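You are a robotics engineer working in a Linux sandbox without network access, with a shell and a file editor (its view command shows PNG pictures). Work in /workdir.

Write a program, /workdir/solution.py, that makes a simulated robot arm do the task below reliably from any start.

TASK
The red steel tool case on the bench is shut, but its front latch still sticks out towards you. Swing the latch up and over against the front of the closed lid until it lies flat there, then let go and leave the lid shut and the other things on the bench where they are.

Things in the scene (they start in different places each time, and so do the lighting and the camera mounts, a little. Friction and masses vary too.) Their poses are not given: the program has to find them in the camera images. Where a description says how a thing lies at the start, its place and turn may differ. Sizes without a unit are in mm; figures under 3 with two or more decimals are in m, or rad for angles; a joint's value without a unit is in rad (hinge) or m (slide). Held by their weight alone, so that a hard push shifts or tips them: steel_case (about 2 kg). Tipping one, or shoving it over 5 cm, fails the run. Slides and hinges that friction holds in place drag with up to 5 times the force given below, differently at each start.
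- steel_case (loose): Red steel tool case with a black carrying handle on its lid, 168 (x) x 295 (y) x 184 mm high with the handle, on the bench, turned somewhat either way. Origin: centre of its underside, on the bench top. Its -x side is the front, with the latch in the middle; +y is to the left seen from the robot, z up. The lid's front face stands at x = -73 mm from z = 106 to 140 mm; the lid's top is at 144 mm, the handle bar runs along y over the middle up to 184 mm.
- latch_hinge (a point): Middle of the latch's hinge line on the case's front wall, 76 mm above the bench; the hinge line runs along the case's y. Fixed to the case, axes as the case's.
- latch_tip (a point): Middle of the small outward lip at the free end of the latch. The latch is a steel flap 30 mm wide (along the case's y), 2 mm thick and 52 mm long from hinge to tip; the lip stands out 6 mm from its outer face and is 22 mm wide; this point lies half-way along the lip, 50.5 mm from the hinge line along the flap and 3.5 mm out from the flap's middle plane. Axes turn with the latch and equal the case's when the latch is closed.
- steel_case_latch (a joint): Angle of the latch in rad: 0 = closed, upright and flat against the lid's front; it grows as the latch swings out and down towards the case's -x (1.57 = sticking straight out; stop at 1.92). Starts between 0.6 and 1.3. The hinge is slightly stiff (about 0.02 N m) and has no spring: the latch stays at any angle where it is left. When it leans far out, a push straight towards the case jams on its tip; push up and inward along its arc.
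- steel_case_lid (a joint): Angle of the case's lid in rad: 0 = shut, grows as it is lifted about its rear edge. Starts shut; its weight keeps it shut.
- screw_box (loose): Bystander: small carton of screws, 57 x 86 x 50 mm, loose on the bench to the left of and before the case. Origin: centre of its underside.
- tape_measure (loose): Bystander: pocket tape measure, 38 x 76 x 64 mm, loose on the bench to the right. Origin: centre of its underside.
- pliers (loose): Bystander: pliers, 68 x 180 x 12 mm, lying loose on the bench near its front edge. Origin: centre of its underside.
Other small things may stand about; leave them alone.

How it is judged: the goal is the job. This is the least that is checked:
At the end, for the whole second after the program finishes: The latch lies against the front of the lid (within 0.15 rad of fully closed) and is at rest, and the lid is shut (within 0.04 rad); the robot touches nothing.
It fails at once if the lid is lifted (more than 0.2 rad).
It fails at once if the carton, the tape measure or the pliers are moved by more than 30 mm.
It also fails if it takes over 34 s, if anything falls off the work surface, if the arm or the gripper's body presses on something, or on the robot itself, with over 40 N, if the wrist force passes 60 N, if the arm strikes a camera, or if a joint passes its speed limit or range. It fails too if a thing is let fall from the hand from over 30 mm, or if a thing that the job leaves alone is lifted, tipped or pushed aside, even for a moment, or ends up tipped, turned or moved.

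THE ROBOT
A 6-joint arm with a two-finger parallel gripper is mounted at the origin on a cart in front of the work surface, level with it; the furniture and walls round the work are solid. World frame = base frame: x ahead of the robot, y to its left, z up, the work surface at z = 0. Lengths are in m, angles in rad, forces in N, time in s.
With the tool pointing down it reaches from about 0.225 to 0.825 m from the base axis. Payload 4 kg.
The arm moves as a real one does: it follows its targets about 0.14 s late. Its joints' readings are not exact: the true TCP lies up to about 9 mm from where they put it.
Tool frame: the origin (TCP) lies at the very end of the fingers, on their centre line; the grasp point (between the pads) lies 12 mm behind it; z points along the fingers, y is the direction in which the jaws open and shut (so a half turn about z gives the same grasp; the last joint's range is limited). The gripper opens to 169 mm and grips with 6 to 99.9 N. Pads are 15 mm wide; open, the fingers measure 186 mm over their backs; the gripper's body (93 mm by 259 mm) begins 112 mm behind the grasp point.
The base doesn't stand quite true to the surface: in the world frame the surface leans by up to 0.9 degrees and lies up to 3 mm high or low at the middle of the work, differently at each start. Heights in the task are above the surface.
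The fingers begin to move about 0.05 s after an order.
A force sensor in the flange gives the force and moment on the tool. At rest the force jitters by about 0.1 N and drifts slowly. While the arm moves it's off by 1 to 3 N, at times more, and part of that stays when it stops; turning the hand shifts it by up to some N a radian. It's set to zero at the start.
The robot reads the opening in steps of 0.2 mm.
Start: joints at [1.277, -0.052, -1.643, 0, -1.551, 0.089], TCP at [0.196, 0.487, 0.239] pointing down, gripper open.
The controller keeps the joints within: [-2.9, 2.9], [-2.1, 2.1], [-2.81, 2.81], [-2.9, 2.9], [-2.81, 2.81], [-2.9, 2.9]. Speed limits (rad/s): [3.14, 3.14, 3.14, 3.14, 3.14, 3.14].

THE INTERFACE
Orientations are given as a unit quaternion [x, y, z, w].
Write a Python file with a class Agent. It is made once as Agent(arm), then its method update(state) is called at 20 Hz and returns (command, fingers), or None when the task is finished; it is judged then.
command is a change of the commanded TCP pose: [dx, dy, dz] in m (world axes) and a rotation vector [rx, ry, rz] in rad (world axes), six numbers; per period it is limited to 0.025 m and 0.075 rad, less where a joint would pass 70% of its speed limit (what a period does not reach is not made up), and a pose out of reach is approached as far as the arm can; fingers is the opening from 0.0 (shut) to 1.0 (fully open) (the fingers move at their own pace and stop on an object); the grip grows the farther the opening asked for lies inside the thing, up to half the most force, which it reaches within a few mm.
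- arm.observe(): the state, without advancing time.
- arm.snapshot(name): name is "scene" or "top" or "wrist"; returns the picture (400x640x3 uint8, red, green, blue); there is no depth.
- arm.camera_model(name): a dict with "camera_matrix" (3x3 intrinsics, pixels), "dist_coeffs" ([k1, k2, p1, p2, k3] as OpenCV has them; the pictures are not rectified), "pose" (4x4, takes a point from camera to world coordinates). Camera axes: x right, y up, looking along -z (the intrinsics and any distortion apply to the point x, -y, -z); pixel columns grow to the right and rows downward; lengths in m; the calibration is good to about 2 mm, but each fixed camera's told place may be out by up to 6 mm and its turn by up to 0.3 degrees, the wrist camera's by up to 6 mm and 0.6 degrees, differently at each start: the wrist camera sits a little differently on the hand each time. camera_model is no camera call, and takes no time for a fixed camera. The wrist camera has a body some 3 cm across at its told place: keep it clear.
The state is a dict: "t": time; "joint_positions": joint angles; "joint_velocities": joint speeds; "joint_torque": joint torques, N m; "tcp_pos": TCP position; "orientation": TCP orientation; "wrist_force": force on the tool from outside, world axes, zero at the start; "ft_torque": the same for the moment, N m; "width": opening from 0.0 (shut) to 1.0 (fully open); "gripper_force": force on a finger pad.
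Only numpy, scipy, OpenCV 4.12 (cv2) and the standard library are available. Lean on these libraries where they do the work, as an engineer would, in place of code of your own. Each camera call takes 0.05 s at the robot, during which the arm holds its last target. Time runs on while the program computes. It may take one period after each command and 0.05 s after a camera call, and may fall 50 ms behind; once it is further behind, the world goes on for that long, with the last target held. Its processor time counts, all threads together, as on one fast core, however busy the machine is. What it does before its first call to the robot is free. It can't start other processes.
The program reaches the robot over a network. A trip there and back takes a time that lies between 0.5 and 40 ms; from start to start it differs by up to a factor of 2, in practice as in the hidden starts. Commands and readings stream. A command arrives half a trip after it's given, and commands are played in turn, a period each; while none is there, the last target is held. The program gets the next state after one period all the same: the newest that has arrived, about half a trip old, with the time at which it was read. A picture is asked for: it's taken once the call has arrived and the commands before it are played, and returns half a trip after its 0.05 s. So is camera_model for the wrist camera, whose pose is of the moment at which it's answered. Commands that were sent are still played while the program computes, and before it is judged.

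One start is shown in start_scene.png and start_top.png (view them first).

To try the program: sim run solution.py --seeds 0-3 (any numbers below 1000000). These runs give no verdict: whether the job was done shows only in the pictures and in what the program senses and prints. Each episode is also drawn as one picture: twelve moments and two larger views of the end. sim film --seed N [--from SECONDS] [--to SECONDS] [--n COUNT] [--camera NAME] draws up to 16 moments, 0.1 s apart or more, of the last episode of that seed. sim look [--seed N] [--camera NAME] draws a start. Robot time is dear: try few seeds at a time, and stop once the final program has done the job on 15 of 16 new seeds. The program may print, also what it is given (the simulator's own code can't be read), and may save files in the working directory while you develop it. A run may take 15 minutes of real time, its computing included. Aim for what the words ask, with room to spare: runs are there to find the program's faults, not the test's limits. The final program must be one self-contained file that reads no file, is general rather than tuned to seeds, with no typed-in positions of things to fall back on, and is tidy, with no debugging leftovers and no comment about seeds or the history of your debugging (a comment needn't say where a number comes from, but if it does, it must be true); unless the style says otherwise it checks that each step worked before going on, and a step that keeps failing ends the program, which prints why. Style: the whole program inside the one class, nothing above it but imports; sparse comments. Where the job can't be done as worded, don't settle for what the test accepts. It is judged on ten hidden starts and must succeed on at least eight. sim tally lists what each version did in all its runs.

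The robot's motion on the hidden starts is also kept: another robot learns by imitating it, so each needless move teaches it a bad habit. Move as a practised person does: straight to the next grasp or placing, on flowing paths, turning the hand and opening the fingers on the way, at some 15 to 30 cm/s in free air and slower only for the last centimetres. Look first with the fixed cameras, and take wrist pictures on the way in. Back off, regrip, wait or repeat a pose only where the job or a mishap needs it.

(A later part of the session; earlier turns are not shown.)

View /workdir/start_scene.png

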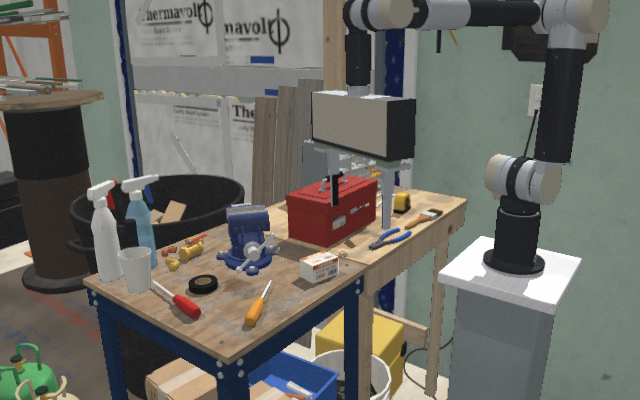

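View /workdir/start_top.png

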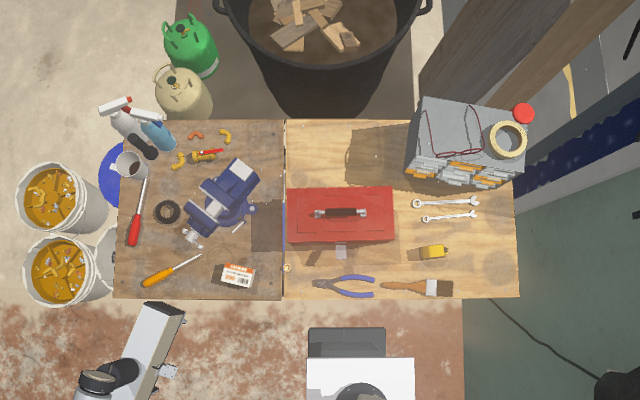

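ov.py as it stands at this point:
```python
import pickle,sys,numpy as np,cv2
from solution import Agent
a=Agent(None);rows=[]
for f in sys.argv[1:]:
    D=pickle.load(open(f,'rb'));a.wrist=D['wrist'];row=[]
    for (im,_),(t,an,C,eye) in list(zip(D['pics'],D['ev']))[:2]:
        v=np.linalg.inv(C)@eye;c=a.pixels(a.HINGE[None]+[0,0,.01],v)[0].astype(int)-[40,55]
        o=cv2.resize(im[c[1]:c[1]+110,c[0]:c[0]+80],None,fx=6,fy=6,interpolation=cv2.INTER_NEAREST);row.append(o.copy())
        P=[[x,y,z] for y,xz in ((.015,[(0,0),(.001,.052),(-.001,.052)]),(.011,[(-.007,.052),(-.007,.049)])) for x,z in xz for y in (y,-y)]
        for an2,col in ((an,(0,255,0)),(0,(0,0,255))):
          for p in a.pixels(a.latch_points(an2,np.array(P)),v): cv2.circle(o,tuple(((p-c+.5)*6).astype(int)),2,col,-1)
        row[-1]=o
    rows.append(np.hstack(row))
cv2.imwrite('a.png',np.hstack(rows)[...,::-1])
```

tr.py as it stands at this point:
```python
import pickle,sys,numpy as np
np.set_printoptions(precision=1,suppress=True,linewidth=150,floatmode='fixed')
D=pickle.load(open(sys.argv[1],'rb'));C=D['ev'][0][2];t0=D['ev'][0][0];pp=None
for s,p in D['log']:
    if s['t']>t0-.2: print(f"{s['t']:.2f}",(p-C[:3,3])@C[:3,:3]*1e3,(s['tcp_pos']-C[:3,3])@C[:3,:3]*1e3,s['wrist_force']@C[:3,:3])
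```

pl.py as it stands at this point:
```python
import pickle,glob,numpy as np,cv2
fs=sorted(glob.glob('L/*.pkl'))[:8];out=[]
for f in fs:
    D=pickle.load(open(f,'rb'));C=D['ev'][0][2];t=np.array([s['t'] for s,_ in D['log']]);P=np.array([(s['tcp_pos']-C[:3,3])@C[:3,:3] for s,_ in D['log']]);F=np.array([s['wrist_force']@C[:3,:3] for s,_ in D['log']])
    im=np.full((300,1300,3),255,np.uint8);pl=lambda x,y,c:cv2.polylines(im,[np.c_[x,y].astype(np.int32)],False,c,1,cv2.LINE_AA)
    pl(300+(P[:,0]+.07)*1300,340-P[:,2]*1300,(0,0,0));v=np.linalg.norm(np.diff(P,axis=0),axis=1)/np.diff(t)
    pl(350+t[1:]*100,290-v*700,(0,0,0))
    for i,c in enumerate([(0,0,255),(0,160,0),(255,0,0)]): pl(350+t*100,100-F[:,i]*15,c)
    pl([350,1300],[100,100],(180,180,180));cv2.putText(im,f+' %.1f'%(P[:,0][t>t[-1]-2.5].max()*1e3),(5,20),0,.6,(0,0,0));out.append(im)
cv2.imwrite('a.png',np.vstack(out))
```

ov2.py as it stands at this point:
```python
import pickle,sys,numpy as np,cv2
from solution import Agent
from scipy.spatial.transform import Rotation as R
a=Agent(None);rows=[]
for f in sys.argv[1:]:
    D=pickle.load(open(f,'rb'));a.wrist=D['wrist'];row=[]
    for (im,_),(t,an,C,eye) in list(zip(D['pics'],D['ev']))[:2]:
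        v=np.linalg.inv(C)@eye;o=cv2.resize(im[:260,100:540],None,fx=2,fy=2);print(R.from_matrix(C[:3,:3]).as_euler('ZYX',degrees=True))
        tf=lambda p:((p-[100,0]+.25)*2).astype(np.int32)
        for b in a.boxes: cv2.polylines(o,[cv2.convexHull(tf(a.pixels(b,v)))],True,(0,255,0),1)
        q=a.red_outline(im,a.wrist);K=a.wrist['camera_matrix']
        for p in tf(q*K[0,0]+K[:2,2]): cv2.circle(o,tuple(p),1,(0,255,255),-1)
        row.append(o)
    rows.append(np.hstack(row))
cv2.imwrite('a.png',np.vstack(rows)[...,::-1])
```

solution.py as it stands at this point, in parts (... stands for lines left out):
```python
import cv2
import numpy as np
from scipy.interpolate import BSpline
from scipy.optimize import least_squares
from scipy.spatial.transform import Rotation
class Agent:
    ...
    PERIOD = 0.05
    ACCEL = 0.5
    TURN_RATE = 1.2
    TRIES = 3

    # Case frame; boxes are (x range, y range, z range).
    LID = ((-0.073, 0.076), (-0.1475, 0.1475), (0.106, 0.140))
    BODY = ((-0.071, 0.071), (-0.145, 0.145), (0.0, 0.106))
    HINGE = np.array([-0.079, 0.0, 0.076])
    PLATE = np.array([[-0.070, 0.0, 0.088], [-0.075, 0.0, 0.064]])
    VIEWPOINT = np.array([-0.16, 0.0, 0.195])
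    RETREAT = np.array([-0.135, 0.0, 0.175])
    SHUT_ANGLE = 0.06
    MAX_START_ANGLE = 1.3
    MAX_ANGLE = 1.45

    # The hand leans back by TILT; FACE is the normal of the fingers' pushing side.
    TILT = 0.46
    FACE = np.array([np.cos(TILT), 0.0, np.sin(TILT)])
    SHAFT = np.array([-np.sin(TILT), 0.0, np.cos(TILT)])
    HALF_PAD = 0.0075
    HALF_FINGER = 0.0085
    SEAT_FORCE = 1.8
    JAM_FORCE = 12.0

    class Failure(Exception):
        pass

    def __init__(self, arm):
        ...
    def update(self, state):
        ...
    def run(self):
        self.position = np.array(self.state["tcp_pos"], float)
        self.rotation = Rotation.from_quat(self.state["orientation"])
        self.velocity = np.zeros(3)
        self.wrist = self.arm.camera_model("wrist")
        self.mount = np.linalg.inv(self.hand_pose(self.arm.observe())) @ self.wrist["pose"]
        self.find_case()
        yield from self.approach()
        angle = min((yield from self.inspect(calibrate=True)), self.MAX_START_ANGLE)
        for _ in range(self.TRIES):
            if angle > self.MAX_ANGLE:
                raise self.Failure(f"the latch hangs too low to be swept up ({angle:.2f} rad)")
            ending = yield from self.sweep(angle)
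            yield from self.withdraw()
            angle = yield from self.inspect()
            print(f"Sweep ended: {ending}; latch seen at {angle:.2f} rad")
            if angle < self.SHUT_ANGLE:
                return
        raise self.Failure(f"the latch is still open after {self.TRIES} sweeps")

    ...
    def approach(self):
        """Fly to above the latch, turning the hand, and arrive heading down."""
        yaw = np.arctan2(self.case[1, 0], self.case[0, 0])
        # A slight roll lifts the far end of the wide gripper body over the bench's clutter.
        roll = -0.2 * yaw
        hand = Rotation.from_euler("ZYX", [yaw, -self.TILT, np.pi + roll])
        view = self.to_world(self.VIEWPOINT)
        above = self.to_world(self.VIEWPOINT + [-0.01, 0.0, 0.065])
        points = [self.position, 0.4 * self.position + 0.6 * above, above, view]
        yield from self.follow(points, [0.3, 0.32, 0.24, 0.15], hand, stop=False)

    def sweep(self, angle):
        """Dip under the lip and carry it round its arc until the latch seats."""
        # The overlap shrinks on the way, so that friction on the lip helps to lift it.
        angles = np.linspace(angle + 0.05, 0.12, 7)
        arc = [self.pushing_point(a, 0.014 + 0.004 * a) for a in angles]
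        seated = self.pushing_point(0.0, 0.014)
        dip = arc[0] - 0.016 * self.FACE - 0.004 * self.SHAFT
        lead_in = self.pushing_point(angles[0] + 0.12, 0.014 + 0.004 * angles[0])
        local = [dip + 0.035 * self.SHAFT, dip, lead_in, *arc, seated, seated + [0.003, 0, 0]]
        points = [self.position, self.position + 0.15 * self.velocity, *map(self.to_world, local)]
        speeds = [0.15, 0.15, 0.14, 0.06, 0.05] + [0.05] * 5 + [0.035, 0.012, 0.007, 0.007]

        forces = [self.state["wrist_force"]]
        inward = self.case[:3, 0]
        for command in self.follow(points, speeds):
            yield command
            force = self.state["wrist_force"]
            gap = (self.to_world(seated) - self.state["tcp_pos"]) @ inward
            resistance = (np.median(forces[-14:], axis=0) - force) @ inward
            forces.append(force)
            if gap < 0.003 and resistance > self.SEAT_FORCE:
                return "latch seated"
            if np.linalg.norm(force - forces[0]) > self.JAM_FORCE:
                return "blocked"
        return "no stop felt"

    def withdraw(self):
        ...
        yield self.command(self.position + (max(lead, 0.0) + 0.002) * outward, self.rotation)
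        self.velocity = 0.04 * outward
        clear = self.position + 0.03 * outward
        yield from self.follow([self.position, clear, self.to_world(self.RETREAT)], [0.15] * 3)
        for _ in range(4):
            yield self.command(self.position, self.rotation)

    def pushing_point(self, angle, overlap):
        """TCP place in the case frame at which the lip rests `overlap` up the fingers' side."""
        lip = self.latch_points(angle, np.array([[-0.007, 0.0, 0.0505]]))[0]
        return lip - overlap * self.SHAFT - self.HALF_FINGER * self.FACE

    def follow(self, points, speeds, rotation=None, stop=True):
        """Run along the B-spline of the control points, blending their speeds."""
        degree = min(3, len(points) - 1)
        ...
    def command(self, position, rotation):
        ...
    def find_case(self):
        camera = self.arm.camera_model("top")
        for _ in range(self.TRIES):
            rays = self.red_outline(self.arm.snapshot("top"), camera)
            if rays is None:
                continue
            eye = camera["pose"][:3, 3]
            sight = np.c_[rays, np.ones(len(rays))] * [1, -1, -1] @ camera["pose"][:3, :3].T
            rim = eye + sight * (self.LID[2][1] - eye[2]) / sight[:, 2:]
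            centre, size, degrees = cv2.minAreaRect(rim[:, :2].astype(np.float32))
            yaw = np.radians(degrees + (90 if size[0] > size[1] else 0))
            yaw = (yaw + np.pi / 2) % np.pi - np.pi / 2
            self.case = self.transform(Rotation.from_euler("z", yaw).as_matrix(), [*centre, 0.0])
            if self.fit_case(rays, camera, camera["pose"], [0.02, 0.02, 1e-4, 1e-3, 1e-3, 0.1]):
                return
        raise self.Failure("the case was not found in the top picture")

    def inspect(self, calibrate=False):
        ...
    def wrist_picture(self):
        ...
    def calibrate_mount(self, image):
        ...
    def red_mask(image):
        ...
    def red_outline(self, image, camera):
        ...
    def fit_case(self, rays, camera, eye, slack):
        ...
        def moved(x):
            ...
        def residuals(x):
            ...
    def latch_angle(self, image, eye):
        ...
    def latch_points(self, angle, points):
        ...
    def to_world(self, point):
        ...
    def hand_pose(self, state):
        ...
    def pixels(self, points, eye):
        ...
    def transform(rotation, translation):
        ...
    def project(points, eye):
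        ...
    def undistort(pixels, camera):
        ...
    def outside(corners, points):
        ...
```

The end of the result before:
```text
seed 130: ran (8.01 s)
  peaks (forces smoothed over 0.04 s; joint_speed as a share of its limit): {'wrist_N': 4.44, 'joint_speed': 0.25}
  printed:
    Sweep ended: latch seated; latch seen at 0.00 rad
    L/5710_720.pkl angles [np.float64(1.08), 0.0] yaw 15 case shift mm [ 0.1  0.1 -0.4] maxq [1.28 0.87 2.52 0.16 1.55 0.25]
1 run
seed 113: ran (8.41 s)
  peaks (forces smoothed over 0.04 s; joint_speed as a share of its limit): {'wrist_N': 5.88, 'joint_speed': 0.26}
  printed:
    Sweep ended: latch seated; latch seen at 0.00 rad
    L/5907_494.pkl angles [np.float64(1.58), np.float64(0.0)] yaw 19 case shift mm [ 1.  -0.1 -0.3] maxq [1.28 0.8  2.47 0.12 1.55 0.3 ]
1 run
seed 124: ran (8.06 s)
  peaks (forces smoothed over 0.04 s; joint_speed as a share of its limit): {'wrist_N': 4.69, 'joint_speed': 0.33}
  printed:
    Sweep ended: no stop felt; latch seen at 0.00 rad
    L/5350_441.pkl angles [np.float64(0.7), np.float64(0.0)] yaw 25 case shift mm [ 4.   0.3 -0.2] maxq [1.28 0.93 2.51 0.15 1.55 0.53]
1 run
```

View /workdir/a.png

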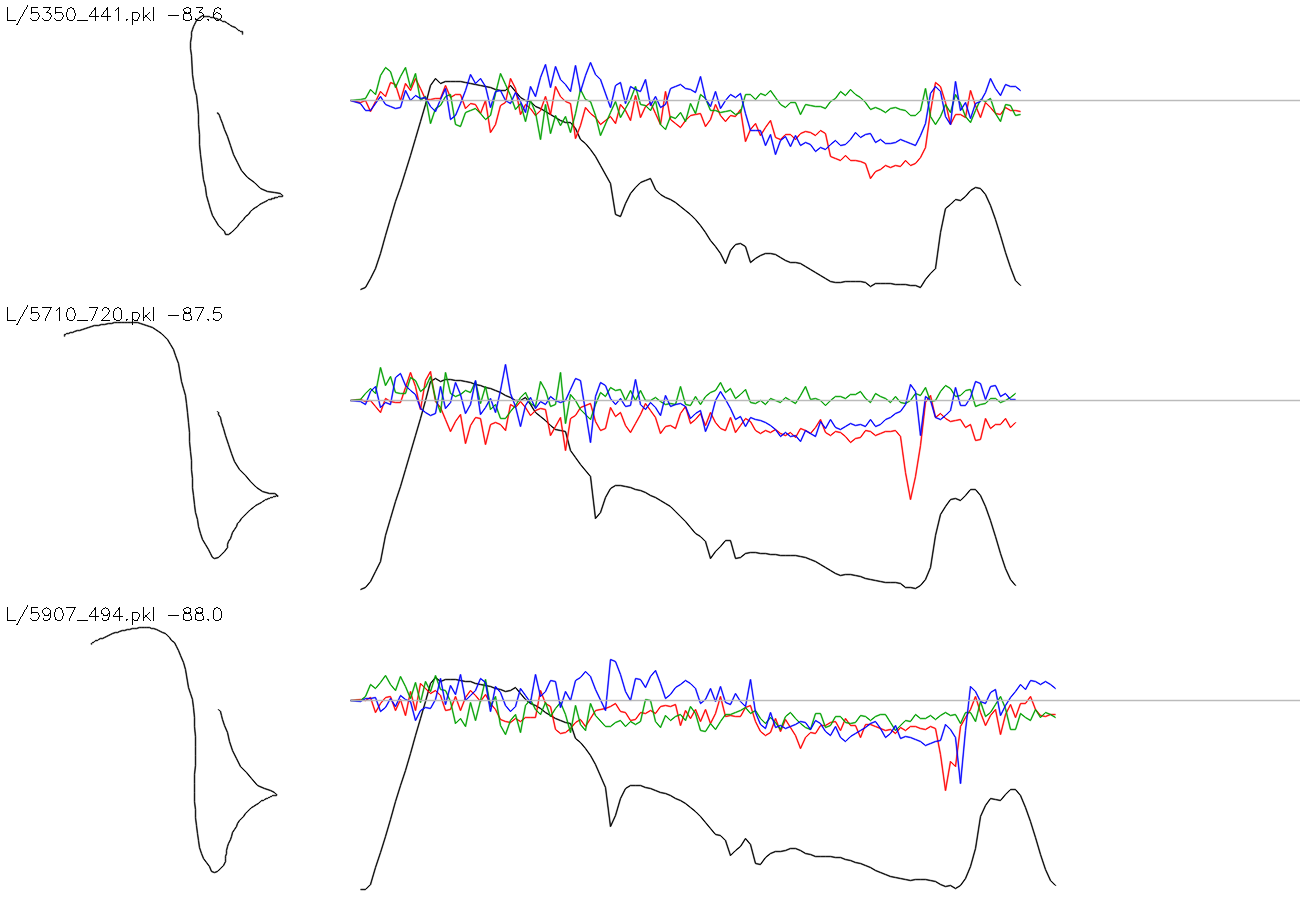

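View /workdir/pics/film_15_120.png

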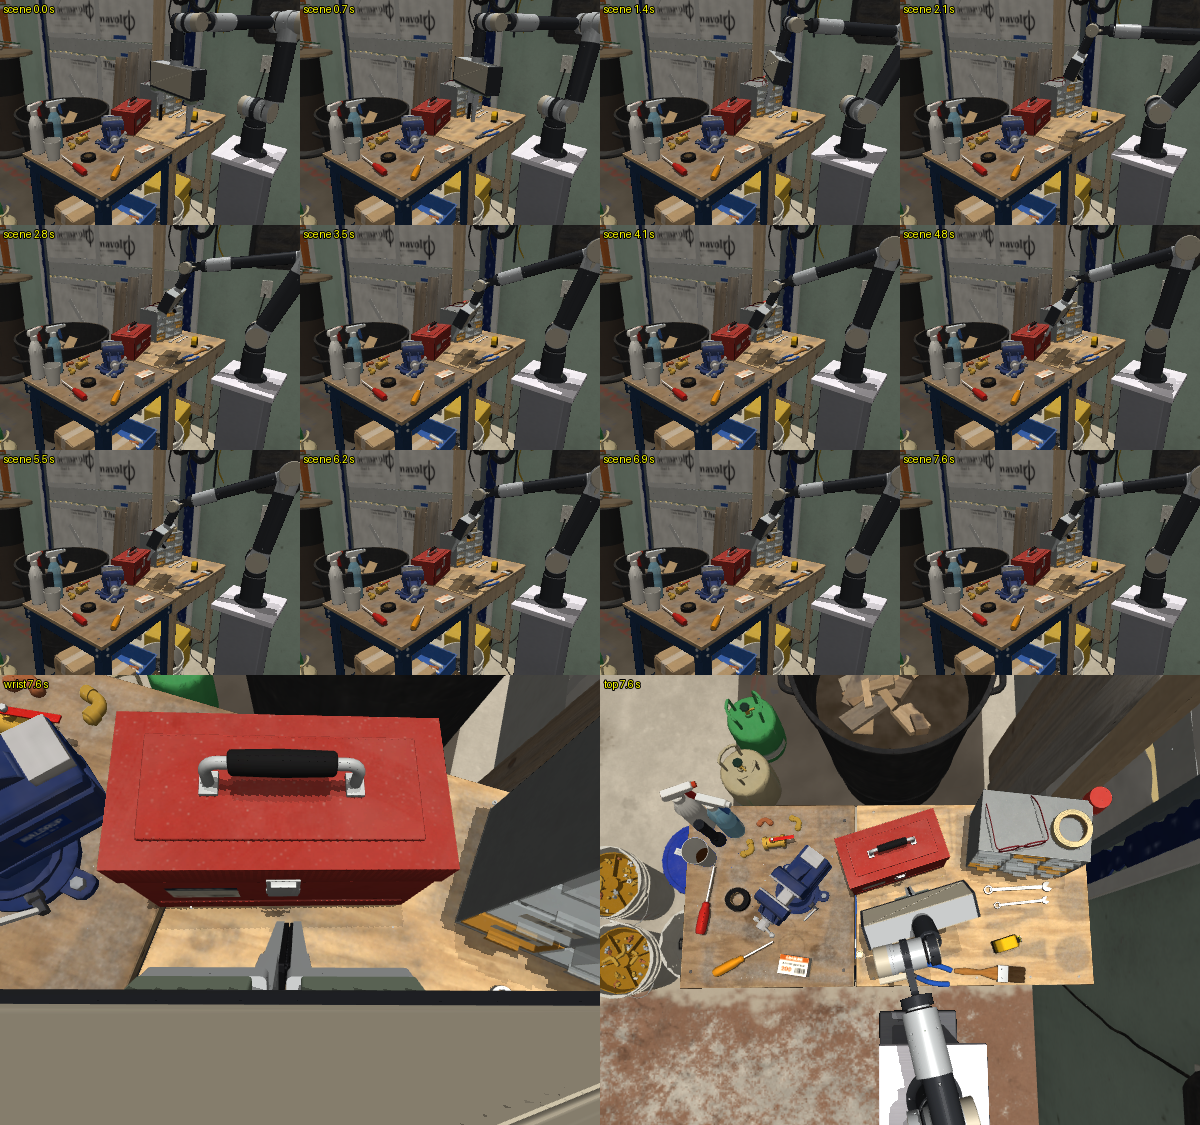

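```bash
cd /workdir; python3 ov.py L/5907_494.pkl L/5350_441.pkl; python3 tr.py L/5350_441.pkl | sed -n 28,72p
```

View /workdir/a.png

```text
3.76 [-118.0    0.0   89.9] [-125.1   -0.6   81.1] [-1.4 -0.8 -0.0]
3.81 [-116.5    0.0   91.8] [-122.8   -0.6   82.7] [-1.0 -0.7  0.4]
3.86 [-114.9    0.0   93.7] [-120.5   -0.6   84.9] [-1.1 -1.0  0.2]
3.91 [-113.3   -0.0   95.5] [-118.2   -0.6   87.4] [-0.7 -0.8  0.4]
3.96 [-111.5   -0.0   97.2] [-116.2   -0.7   89.7] [-2.8  0.3 -0.9]
4.01 [-109.7    0.0   98.9] [-114.9   -0.7   91.2] [-2.0  0.4 -2.1]
4.06 [-107.8    0.0  100.5] [-113.4   -0.9   92.9] [-1.6  0.0 -2.0]
4.11 [-105.8    0.0  101.9] [-111.8   -1.0   94.8] [-2.3  0.4 -2.0]
4.16 [-103.8   -0.0  103.3] [-110.0   -1.2   96.7] [-1.8  0.3 -3.1]
4.21 [-101.8    0.0  104.5] [-108.1   -1.4   98.5] [-1.3  0.7 -2.3]
4.26 [-99.9  -0.0 105.5] [-106.3   -1.5  100.2] [-2.5  0.2 -3.7]
4.31 [-98.3   0.0 106.4] [-104.5   -1.6  101.7] [-2.6 -0.3 -2.7]
4.36 [-96.8   0.0 107.0] [-102.8   -1.7  103.0] [-2.3 -0.5 -2.4]
4.41 [-95.6   0.0 107.5] [-101.2   -1.7  104.1] [-2.3 -0.2 -3.1]
4.46 [-94.6   0.0 107.9] [-99.5  -1.8 105.1] [-2.6 -0.1 -2.4]
4.51 [-93.7   0.0 108.2] [-97.8  -1.8 105.9] [-2.2 -1.0 -3.0]
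4.56 [-93.0   0.0 108.5] [-96.3  -1.9 106.6] [-2.1 -0.3 -2.9]
4.61 [-92.3  -0.0 108.7] [-95.0  -1.9 107.2] [-2.2 -0.4 -3.0]
4.66 [-91.7   0.0 108.9] [-93.9  -1.9 107.7] [-2.4 -0.4 -3.4]
4.71 [-91.1  -0.0 109.1] [-92.9  -1.9 108.1] [-2.0 -0.5 -3.2]
4.76 [-90.5  -0.0 109.2] [-92.2  -2.0 108.4] [-2.2 -0.6 -3.3]
4.81 [-90.0  -0.0 109.4] [-91.6  -2.0 108.6] [-3.8 -0.1 -3.0]
4.86 [-89.6   0.0 109.5] [-91.1  -2.1 108.8] [-3.9  0.1 -2.7]
4.91 [-89.1  -0.0 109.6] [-90.5  -2.1 108.9] [-4.0  0.6 -3.0]
4.96 [-88.7  -0.0 109.7] [-90.0  -2.2 109.1] [-3.7  0.3 -3.0]
5.01 [-88.2  -0.0 109.8] [-89.4  -2.3 109.3] [-4.1  0.7 -2.6]
5.06 [-87.8   0.0 109.9] [-88.8  -2.4 109.5] [-4.0  0.3 -2.2]
5.11 [-87.5   0.0 109.9] [-88.3  -2.5 109.7] [-4.1  0.2 -2.5]
5.16 [-87.1   0.0 110.0] [-87.8  -2.5 109.9] [-4.2 -0.2 -2.3]
5.21 [-86.7  -0.0 110.0] [-87.5  -2.5 109.9] [-5.2 -0.7 -2.2]
5.26 [-86.3  -0.0 110.1] [-87.1  -2.5 109.9] [-4.7 -0.5 -2.8]
5.31 [-86.0  -0.0 110.1] [-86.6  -2.5 110.0] [-4.6 -0.6 -2.7]
5.36 [-85.6  -0.0 110.1] [-86.1  -2.4 110.1] [-4.3 -0.8 -2.9]
5.41 [-85.3  -0.0 110.2] [-85.7  -2.3 110.2] [-4.5 -0.6 -2.9]
5.46 [-84.9  -0.0 110.2] [-85.3  -2.3 110.2] [-4.4 -0.5 -2.8]
5.51 [-84.6  -0.0 110.2] [-84.9  -2.2 110.3] [-4.4 -0.6 -2.7]
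5.56 [-84.4  -0.0 110.2] [-84.5  -2.1 110.3] [-4.0 -0.7 -2.8]
5.61 [-86.2  -0.0 109.3] [-84.1  -2.1 110.3] [-4.4 -1.0 -2.9]
5.66 [-88.6  -0.0 108.3] [-83.8  -2.0 110.3] [-4.3 -1.1 -3.1]
5.71 [-92.3  -0.0 107.5] [-83.6  -2.1 110.4] [-3.8 -0.7 -2.4]
5.76 [-97.2  -0.0 107.8] [-83.6  -2.3 111.1] [-3.1  0.8 -1.6]
5.81 [-102.9    0.0  110.2] [-84.0  -2.7 112.2] [-0.8 -1.1  0.5]
5.86 [-108.4    0.0  114.9] [-85.3  -2.7 113.0] [ 1.2 -1.6  0.9]
5.91 [-113.0   -0.0  120.7] [-89.3  -2.1 113.1] [ 0.9 -1.1  0.6]
5.96 [-116.9   -0.0  127.0] [-95.1  -1.9 113.9] [-0.2 -0.3 -1.1]
```

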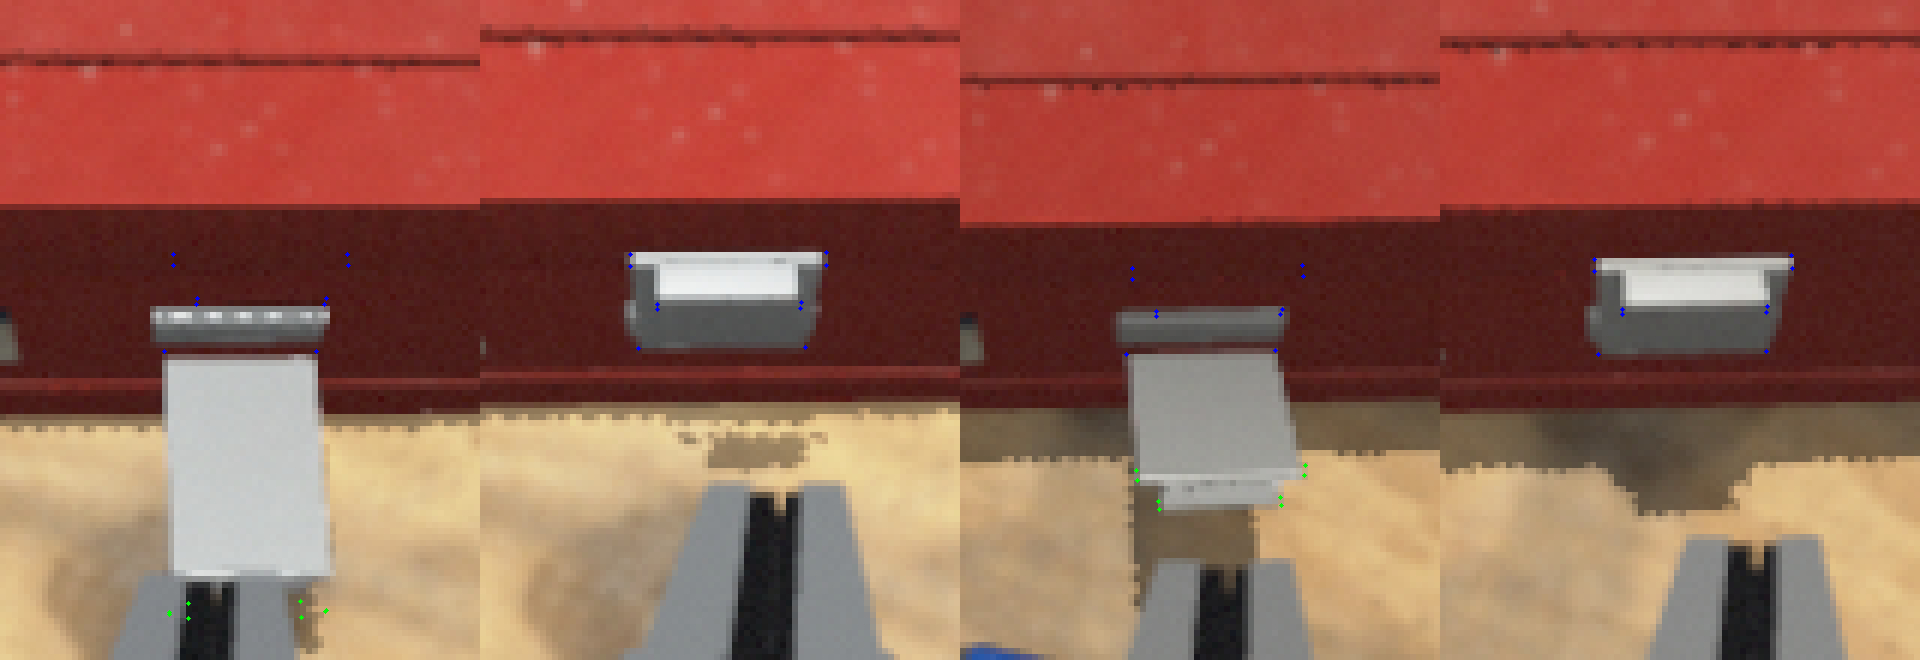

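```bash
cd /workdir; python3 - <<'E'
s=open('solution.py').read()
def rep(a,b):
    global s
    assert s.count(a)==1,a
    s=s.replace(a,b)
rep("[-0.16, 0.0, 0.195]","[-0.178, 0.0, 0.205]")
rep("[-0.01, 0.0, 0.065]","[-0.012, 0.0, 0.055]")
rep("SEAT_FORCE = 1.8","SEAT_FORCE = 1.6")
rep("""        # The overlap shrinks on the way, so that friction on the lip helps to lift it.
""","")
rep("self.pushing_point(a, 0.014 + 0.004 * a)","self.pushing_point(a)")
rep("self.pushing_point(0.0, 0.014)","self.pushing_point(0.0)")
rep("self.pushing_point(angles[0] + 0.12, 0.014 + 0.004 * angles[0])","self.pushing_point(angles[0] + 0.11)")
rep('''    def pushing_point(self, angle, overlap):
        """TCP place in the case frame at which the lip rests `overlap` up the fingers' side."""
''','''    def pushing_point(self, angle):
        """TCP place in the case frame at which the lip rests on the fingers' side."""
        # The overlap shrinks as the latch rises, so that friction on the lip helps to lift it.
        overlap = 0.0105 + 0.006 * angle
''')
rep("""        for _ in range(self.TRIES):
            if angle > self.MAX_ANGLE""","""        origin = self.case[:2, 3]
        for _ in range(self.TRIES):
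            if angle > self.MAX_ANGLE""")
rep("""            print(f"Sweep ended: {ending}; latch seen at {angle:.2f} rad")
            if angle < self.SHUT_ANGLE:
                return
""","""            shift = np.linalg.norm(self.case[:2, 3] - origin)
            print(f"Sweep ended: {ending}; latch at {angle:.2f} rad; case moved {1e3 * shift:.0f} mm")
            if angle < self.SHUT_ANGLE:
                return
            if shift > self.MAX_SHIFT:
                raise self.Failure("the case slides away instead of the latch closing")
""")
rep("    MAX_ANGLE = 1.45\n","    MAX_ANGLE = 1.45\n    MAX_SHIFT = 0.025\n")
rep("SHUT_ANGLE = 0.06","SHUT_ANGLE = 0.05")
open('solution.py','w').write(s)
E
mv L/* L0/; cat solution.py wrap.txt > dbg.py; for s in 113 124 1; do sim run dbg.py --seeds $s; done 2>&1 | grep -v drawn; python3 pl.py; mv a.png b.png; python3 ov2.py L/*.pkl
```

View /workdir/a.png

View /workdir/b.png

```text
seed 113: ran (8.36 s)
  peaks (forces smoothed over 0.04 s; joint_speed as a share of its limit): {'wrist_N': 5.71, 'joint_speed': 0.28}
  printed:
    Sweep ended: latch seated; latch at 0.00 rad; case moved 1 mm
    L/5904_493.pkl angles [np.float64(1.2), 0.0] yaw 19 case shift mm [ 0.4  0.4 -0.4] maxq [1.28 0.86 2.46 0.12 1.55 0.3 ]
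1 run
seed 124: ran (7.81 s)
  peaks (forces smoothed over 0.04 s; joint_speed as a share of its limit): {'wrist_N': 5.56, 'joint_speed': 0.36}
  printed:
    Sweep ended: latch seated; latch at 0.00 rad; case moved 1 mm
    L/5326_427.pkl angles [np.float64(0.72), np.float64(0.0)] yaw 25 case shift mm [ 0.6 -0.  -0.2] maxq [1.28 0.98 2.5  0.16 1.55 0.55]
1 run
seed 1: ran (8.26 s)
  peaks (forces smoothed over 0.04 s; joint_speed as a share of its limit): {'wrist_N': 4.59, 'joint_speed': 0.33}
  printed:
    Sweep ended: latch seated; latch at 0.00 rad; case moved 1 mm
    L/5512_1660.pkl angles [np.float64(0.92), np.float64(0.0)] yaw 54 case shift mm [0.8 0.1 0.1] maxq [1.28 0.78 2.37 0.32 1.55 1.05]
1 run
[25.33702445  0.32118412  0.02562515]
[25.34498572  0.22360427  0.05941228]
[5.43188021e+01 7.95945905e-01 5.07150185e-02]
[54.3281594   0.76717527  0.09674236]
[19.06845739 -0.27785582 -0.30096873]
[19.02439792 -0.2787515  -0.29272365]
```

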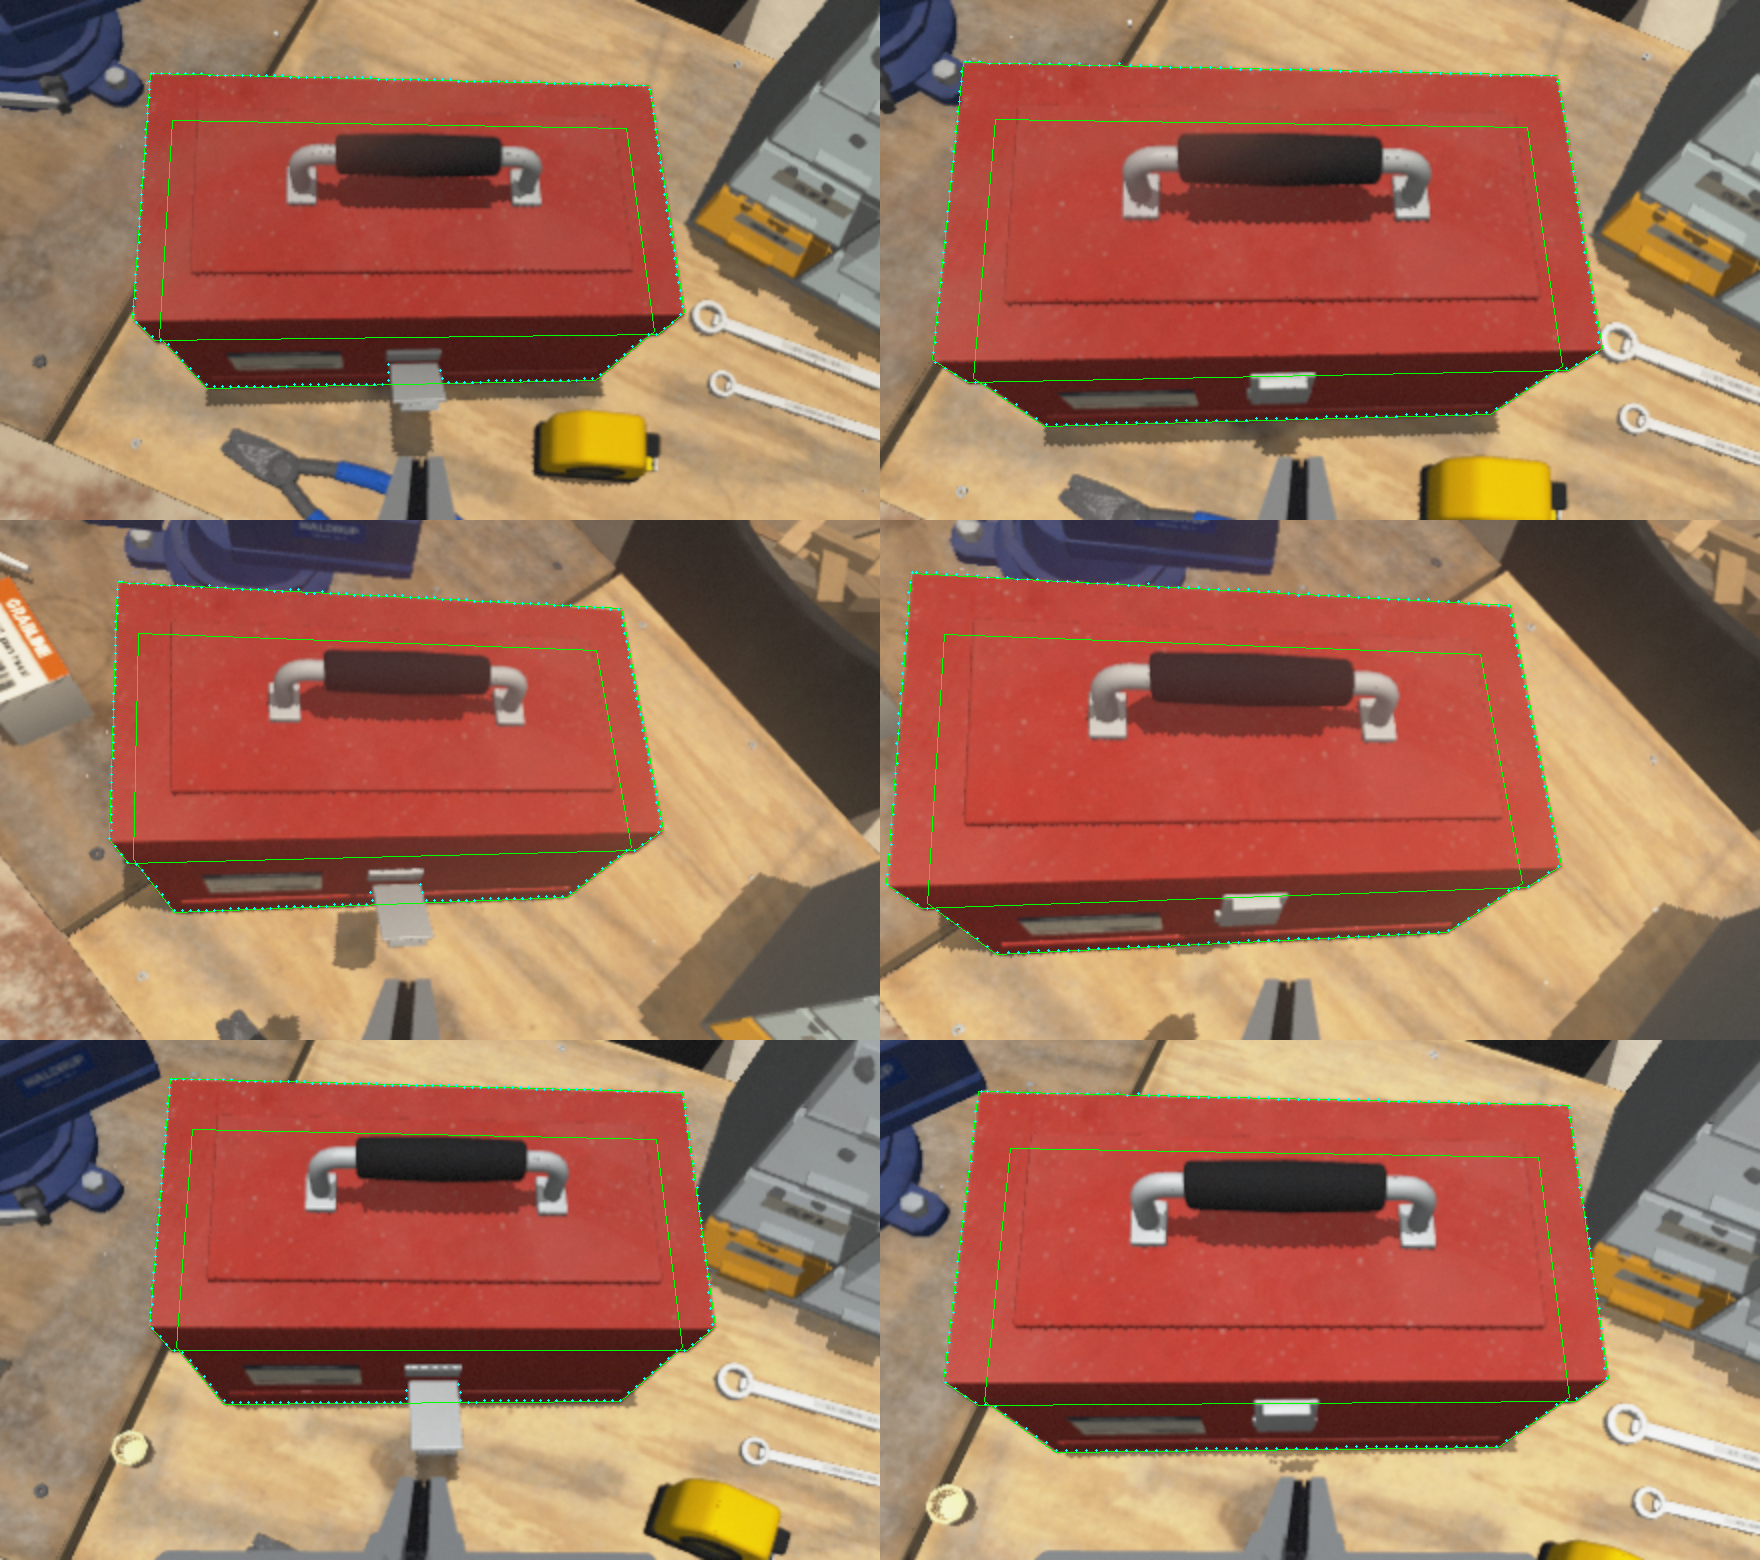

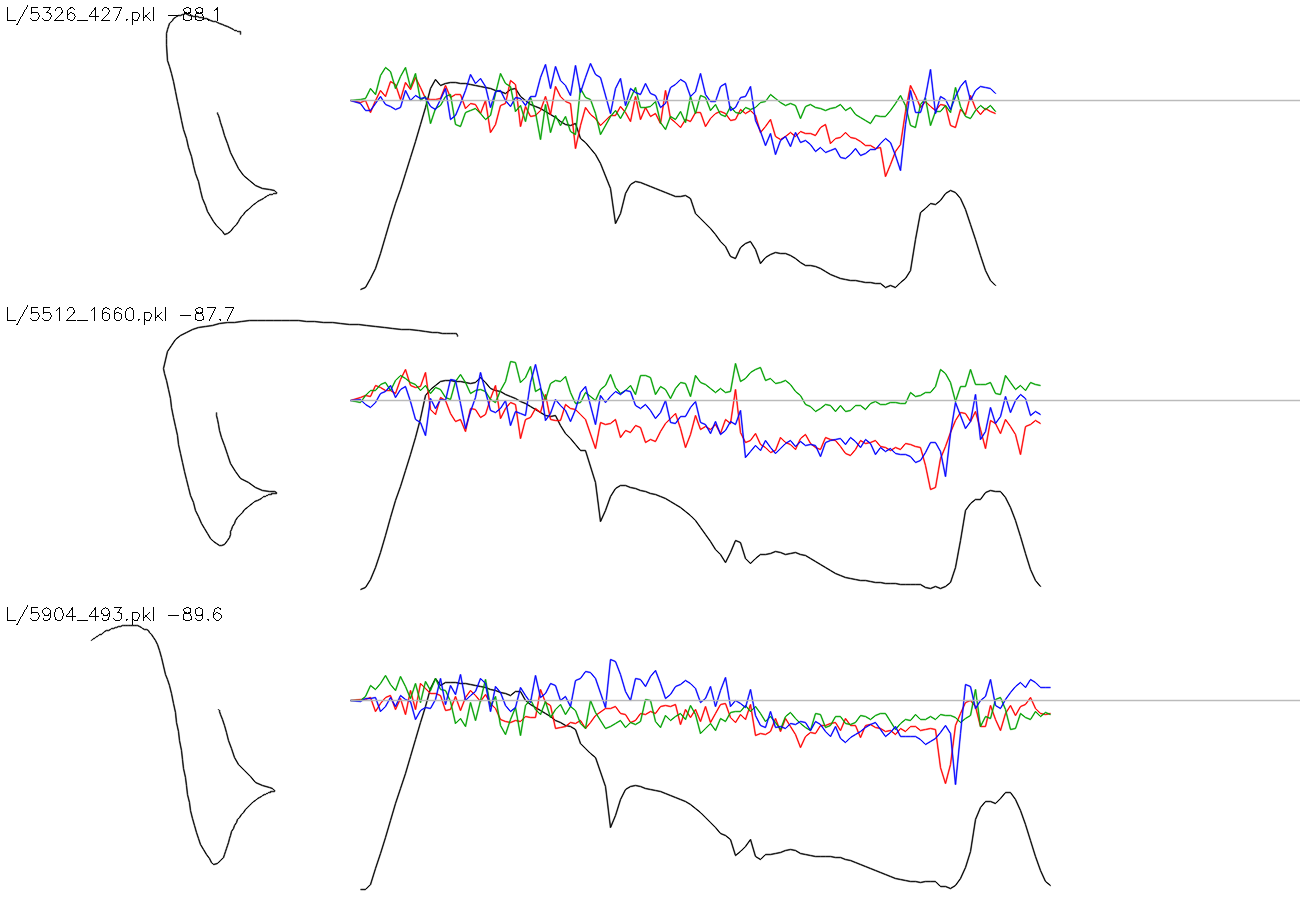

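```bash
cd /workdir; awk 'length>105' solution.py; sim run solution.py --seeds 2000-2007 | grep -v drawn
```

```text
seed 2000: ran (7.86 s)
  peaks (forces smoothed over 0.04 s; joint_speed as a share of its limit): {'wrist_N': 7.17, 'joint_speed': 0.25}
  printed:
    Sweep ended: latch seated; latch at 0.00 rad; case moved 1 mm
seed 2001: ran (8.11 s)
  peaks (forces smoothed over 0.04 s; joint_speed as a share of its limit): {'wrist_N': 5.17, 'joint_speed': 0.34}
  printed:
    Sweep ended: latch seated; latch at 0.00 rad; case moved 1 mm
seed 2002: ran (7.81 s)
  peaks (forces smoothed over 0.04 s; joint_speed as a share of its limit): {'wrist_N': 6.87, 'joint_speed': 0.24}
  printed:
    Sweep ended: latch seated; latch at 0.00 rad; case moved 1 mm
seed 2003: ran (8.21 s)
  peaks (forces smoothed over 0.04 s; joint_speed as a share of its limit): {'wrist_N': 4.78, 'joint_speed': 0.21}
  printed:
    Sweep ended: latch seated; latch at 0.00 rad; case moved 1 mm
seed 2004: ran (7.61 s)
  peaks (forces smoothed over 0.04 s; joint_speed as a share of its limit): {'wrist_N': 4.58, 'joint_speed': 0.26}
  printed:
    Sweep ended: latch seated; latch at 0.00 rad; case moved 1 mm
seed 2005: ran (7.66 s)
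  peaks (forces smoothed over 0.04 s; joint_speed as a share of its limit): {'wrist_N': 4.44, 'joint_speed': 0.27}
  printed:
    Sweep ended: latch seated; latch at 0.00 rad; case moved 1 mm
seed 2006: ran (7.86 s)
  peaks (forces smoothed over 0.04 s; joint_speed as a share of its limit): {'wrist_N': 4.38, 'joint_speed': 0.19}
  printed:
    Sweep ended: latch seated; latch at 0.00 rad; case moved 1 mm
seed 2007: ran (7.76 s)
  peaks (forces smoothed over 0.04 s; joint_speed as a share of its limit): {'wrist_N': 5.94, 'joint_speed': 0.22}
  printed:
    Sweep ended: latch seated; latch at 0.00 rad; case moved 1 mm
8 run
```

```bash
cd /workdir; sim run solution.py --seeds 2008-2015 | grep -v drawn; python3 -c "
import cv2,glob,numpy as np
L=[]
for s in range(2000,2016):
    f=glob.glob(f'pics/film_*_{s}.png')
    if not f: print('no picture',s); continue
    im=cv2.imread(f[0])[675:]; a=np.hstack([im[120:290,200:400],cv2.resize(im[110:330,790:1080],(224,170))]);a=cv2.resize(a,None,fx=1.15,fy=1.15);cv2.putText(a,str(s),(3,18),0,.6,(255,255,255),2);L.append(a)
while len(L)%4: L.append(L[0]*0)
cv2.imwrite('a.png',np.vstack([np.hstack(L[i:i+4]) for i in range(0,len(L),4)]))"; sim tally
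```

View /workdir/a.png

```text
seed 2008: ran (7.96 s)
  peaks (forces smoothed over 0.04 s; joint_speed as a share of its limit): {'wrist_N': 4.96, 'joint_speed': 0.19}
  printed:
    Sweep ended: latch seated; latch at 0.00 rad; case moved 1 mm
seed 2009: ran (7.86 s)
  peaks (forces smoothed over 0.04 s; joint_speed as a share of its limit): {'wrist_N': 5.34, 'joint_speed': 0.23}
  printed:
    Sweep ended: latch seated; latch at 0.00 rad; case moved 1 mm
seed 2010: ran (7.31 s)
  peaks (forces smoothed over 0.04 s; joint_speed as a share of its limit): {'wrist_N': 4.62, 'joint_speed': 0.22}
  printed:
    Sweep ended: latch seated; latch at 0.00 rad; case moved 4 mm
seed 2011: ran (8.06 s)
  peaks (forces smoothed over 0.04 s; joint_speed as a share of its limit): {'wrist_N': 5.1, 'joint_speed': 0.18}
  printed:
    Sweep ended: latch seated; latch at 0.00 rad; case moved 2 mm
seed 2012: ran (7.41 s)
  peaks (forces smoothed over 0.04 s; joint_speed as a share of its limit): {'wrist_N': 4.85, 'joint_speed': 0.24}
  printed:
    Sweep ended: latch seated; latch at 0.00 rad; case moved 1 mm
seed 2013: ran (7.16 s)
  peaks (forces smoothed over 0.04 s; joint_speed as a share of its limit): {'wrist_N': 5.63, 'joint_speed': 0.18}
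  printed:
    Sweep ended: latch seated; latch at 0.00 rad; case moved 0 mm
seed 2014: ran (8.56 s)
  peaks (forces smoothed over 0.04 s; joint_speed as a share of its limit): {'wrist_N': 5.27, 'joint_speed': 0.28}
  printed:
    Sweep ended: latch seated; latch at 0.00 rad; case moved 2 mm
seed 2015: ran (7.96 s)
  peaks (forces smoothed over 0.04 s; joint_speed as a share of its limit): {'wrist_N': 4.82, 'joint_speed': 0.28}
  printed:
    Sweep ended: latch seated; latch at 0.00 rad; case moved 1 mm
8 run
version 1, probe.py: 6 runs, on seeds 0-5; peak wrist force 0 N, highest fall 0 mm, largest shift of a thing to be left alone 0 mm
version 2, probe2.py: 4 runs, on seeds 1-4; peak wrist force 2 N, highest fall 0 mm, largest shift of a thing to be left alone 0 mm
version 3, dbg.py: 2 runs, on seeds 3-4; peak wrist force 7 N, highest fall 0 mm, largest shift of a thing to be left alone 0 mm
version 4, dbg.py: 4 runs, on seeds 4,109,120,147; peak wrist force 5 N, highest fall 0 mm, largest shift of a thing to be left alone 0 mm
version 5, dbg.py: 3 runs, on seeds 113,124,130; peak wrist force 6 N, highest fall 0 mm, largest shift of a thing to be left alone 0 mm
version 6, dbg.py: 3 runs, on seeds 1,113,124; peak wrist force 6 N, highest fall 0 mm, largest shift of a thing to be left alone 0 mm
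version 7, solution.py as it stands: 16 runs, on seeds 2000-2015; peak wrist force 7 N, highest fall 0 mm, largest shift of a thing to be left alone 0 mm
```

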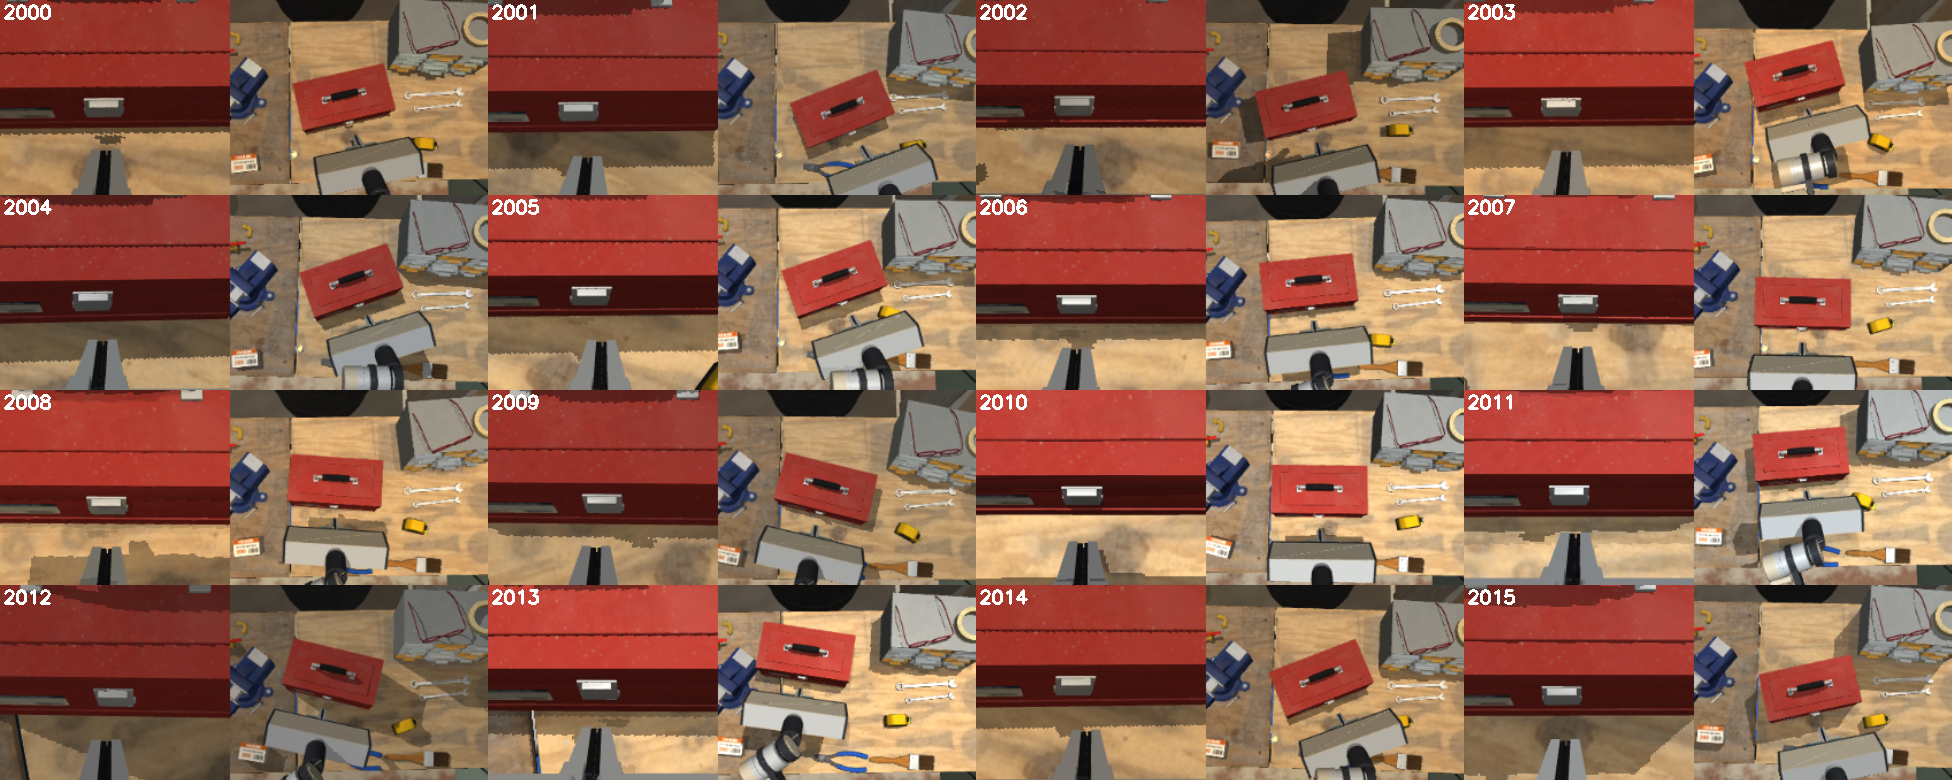

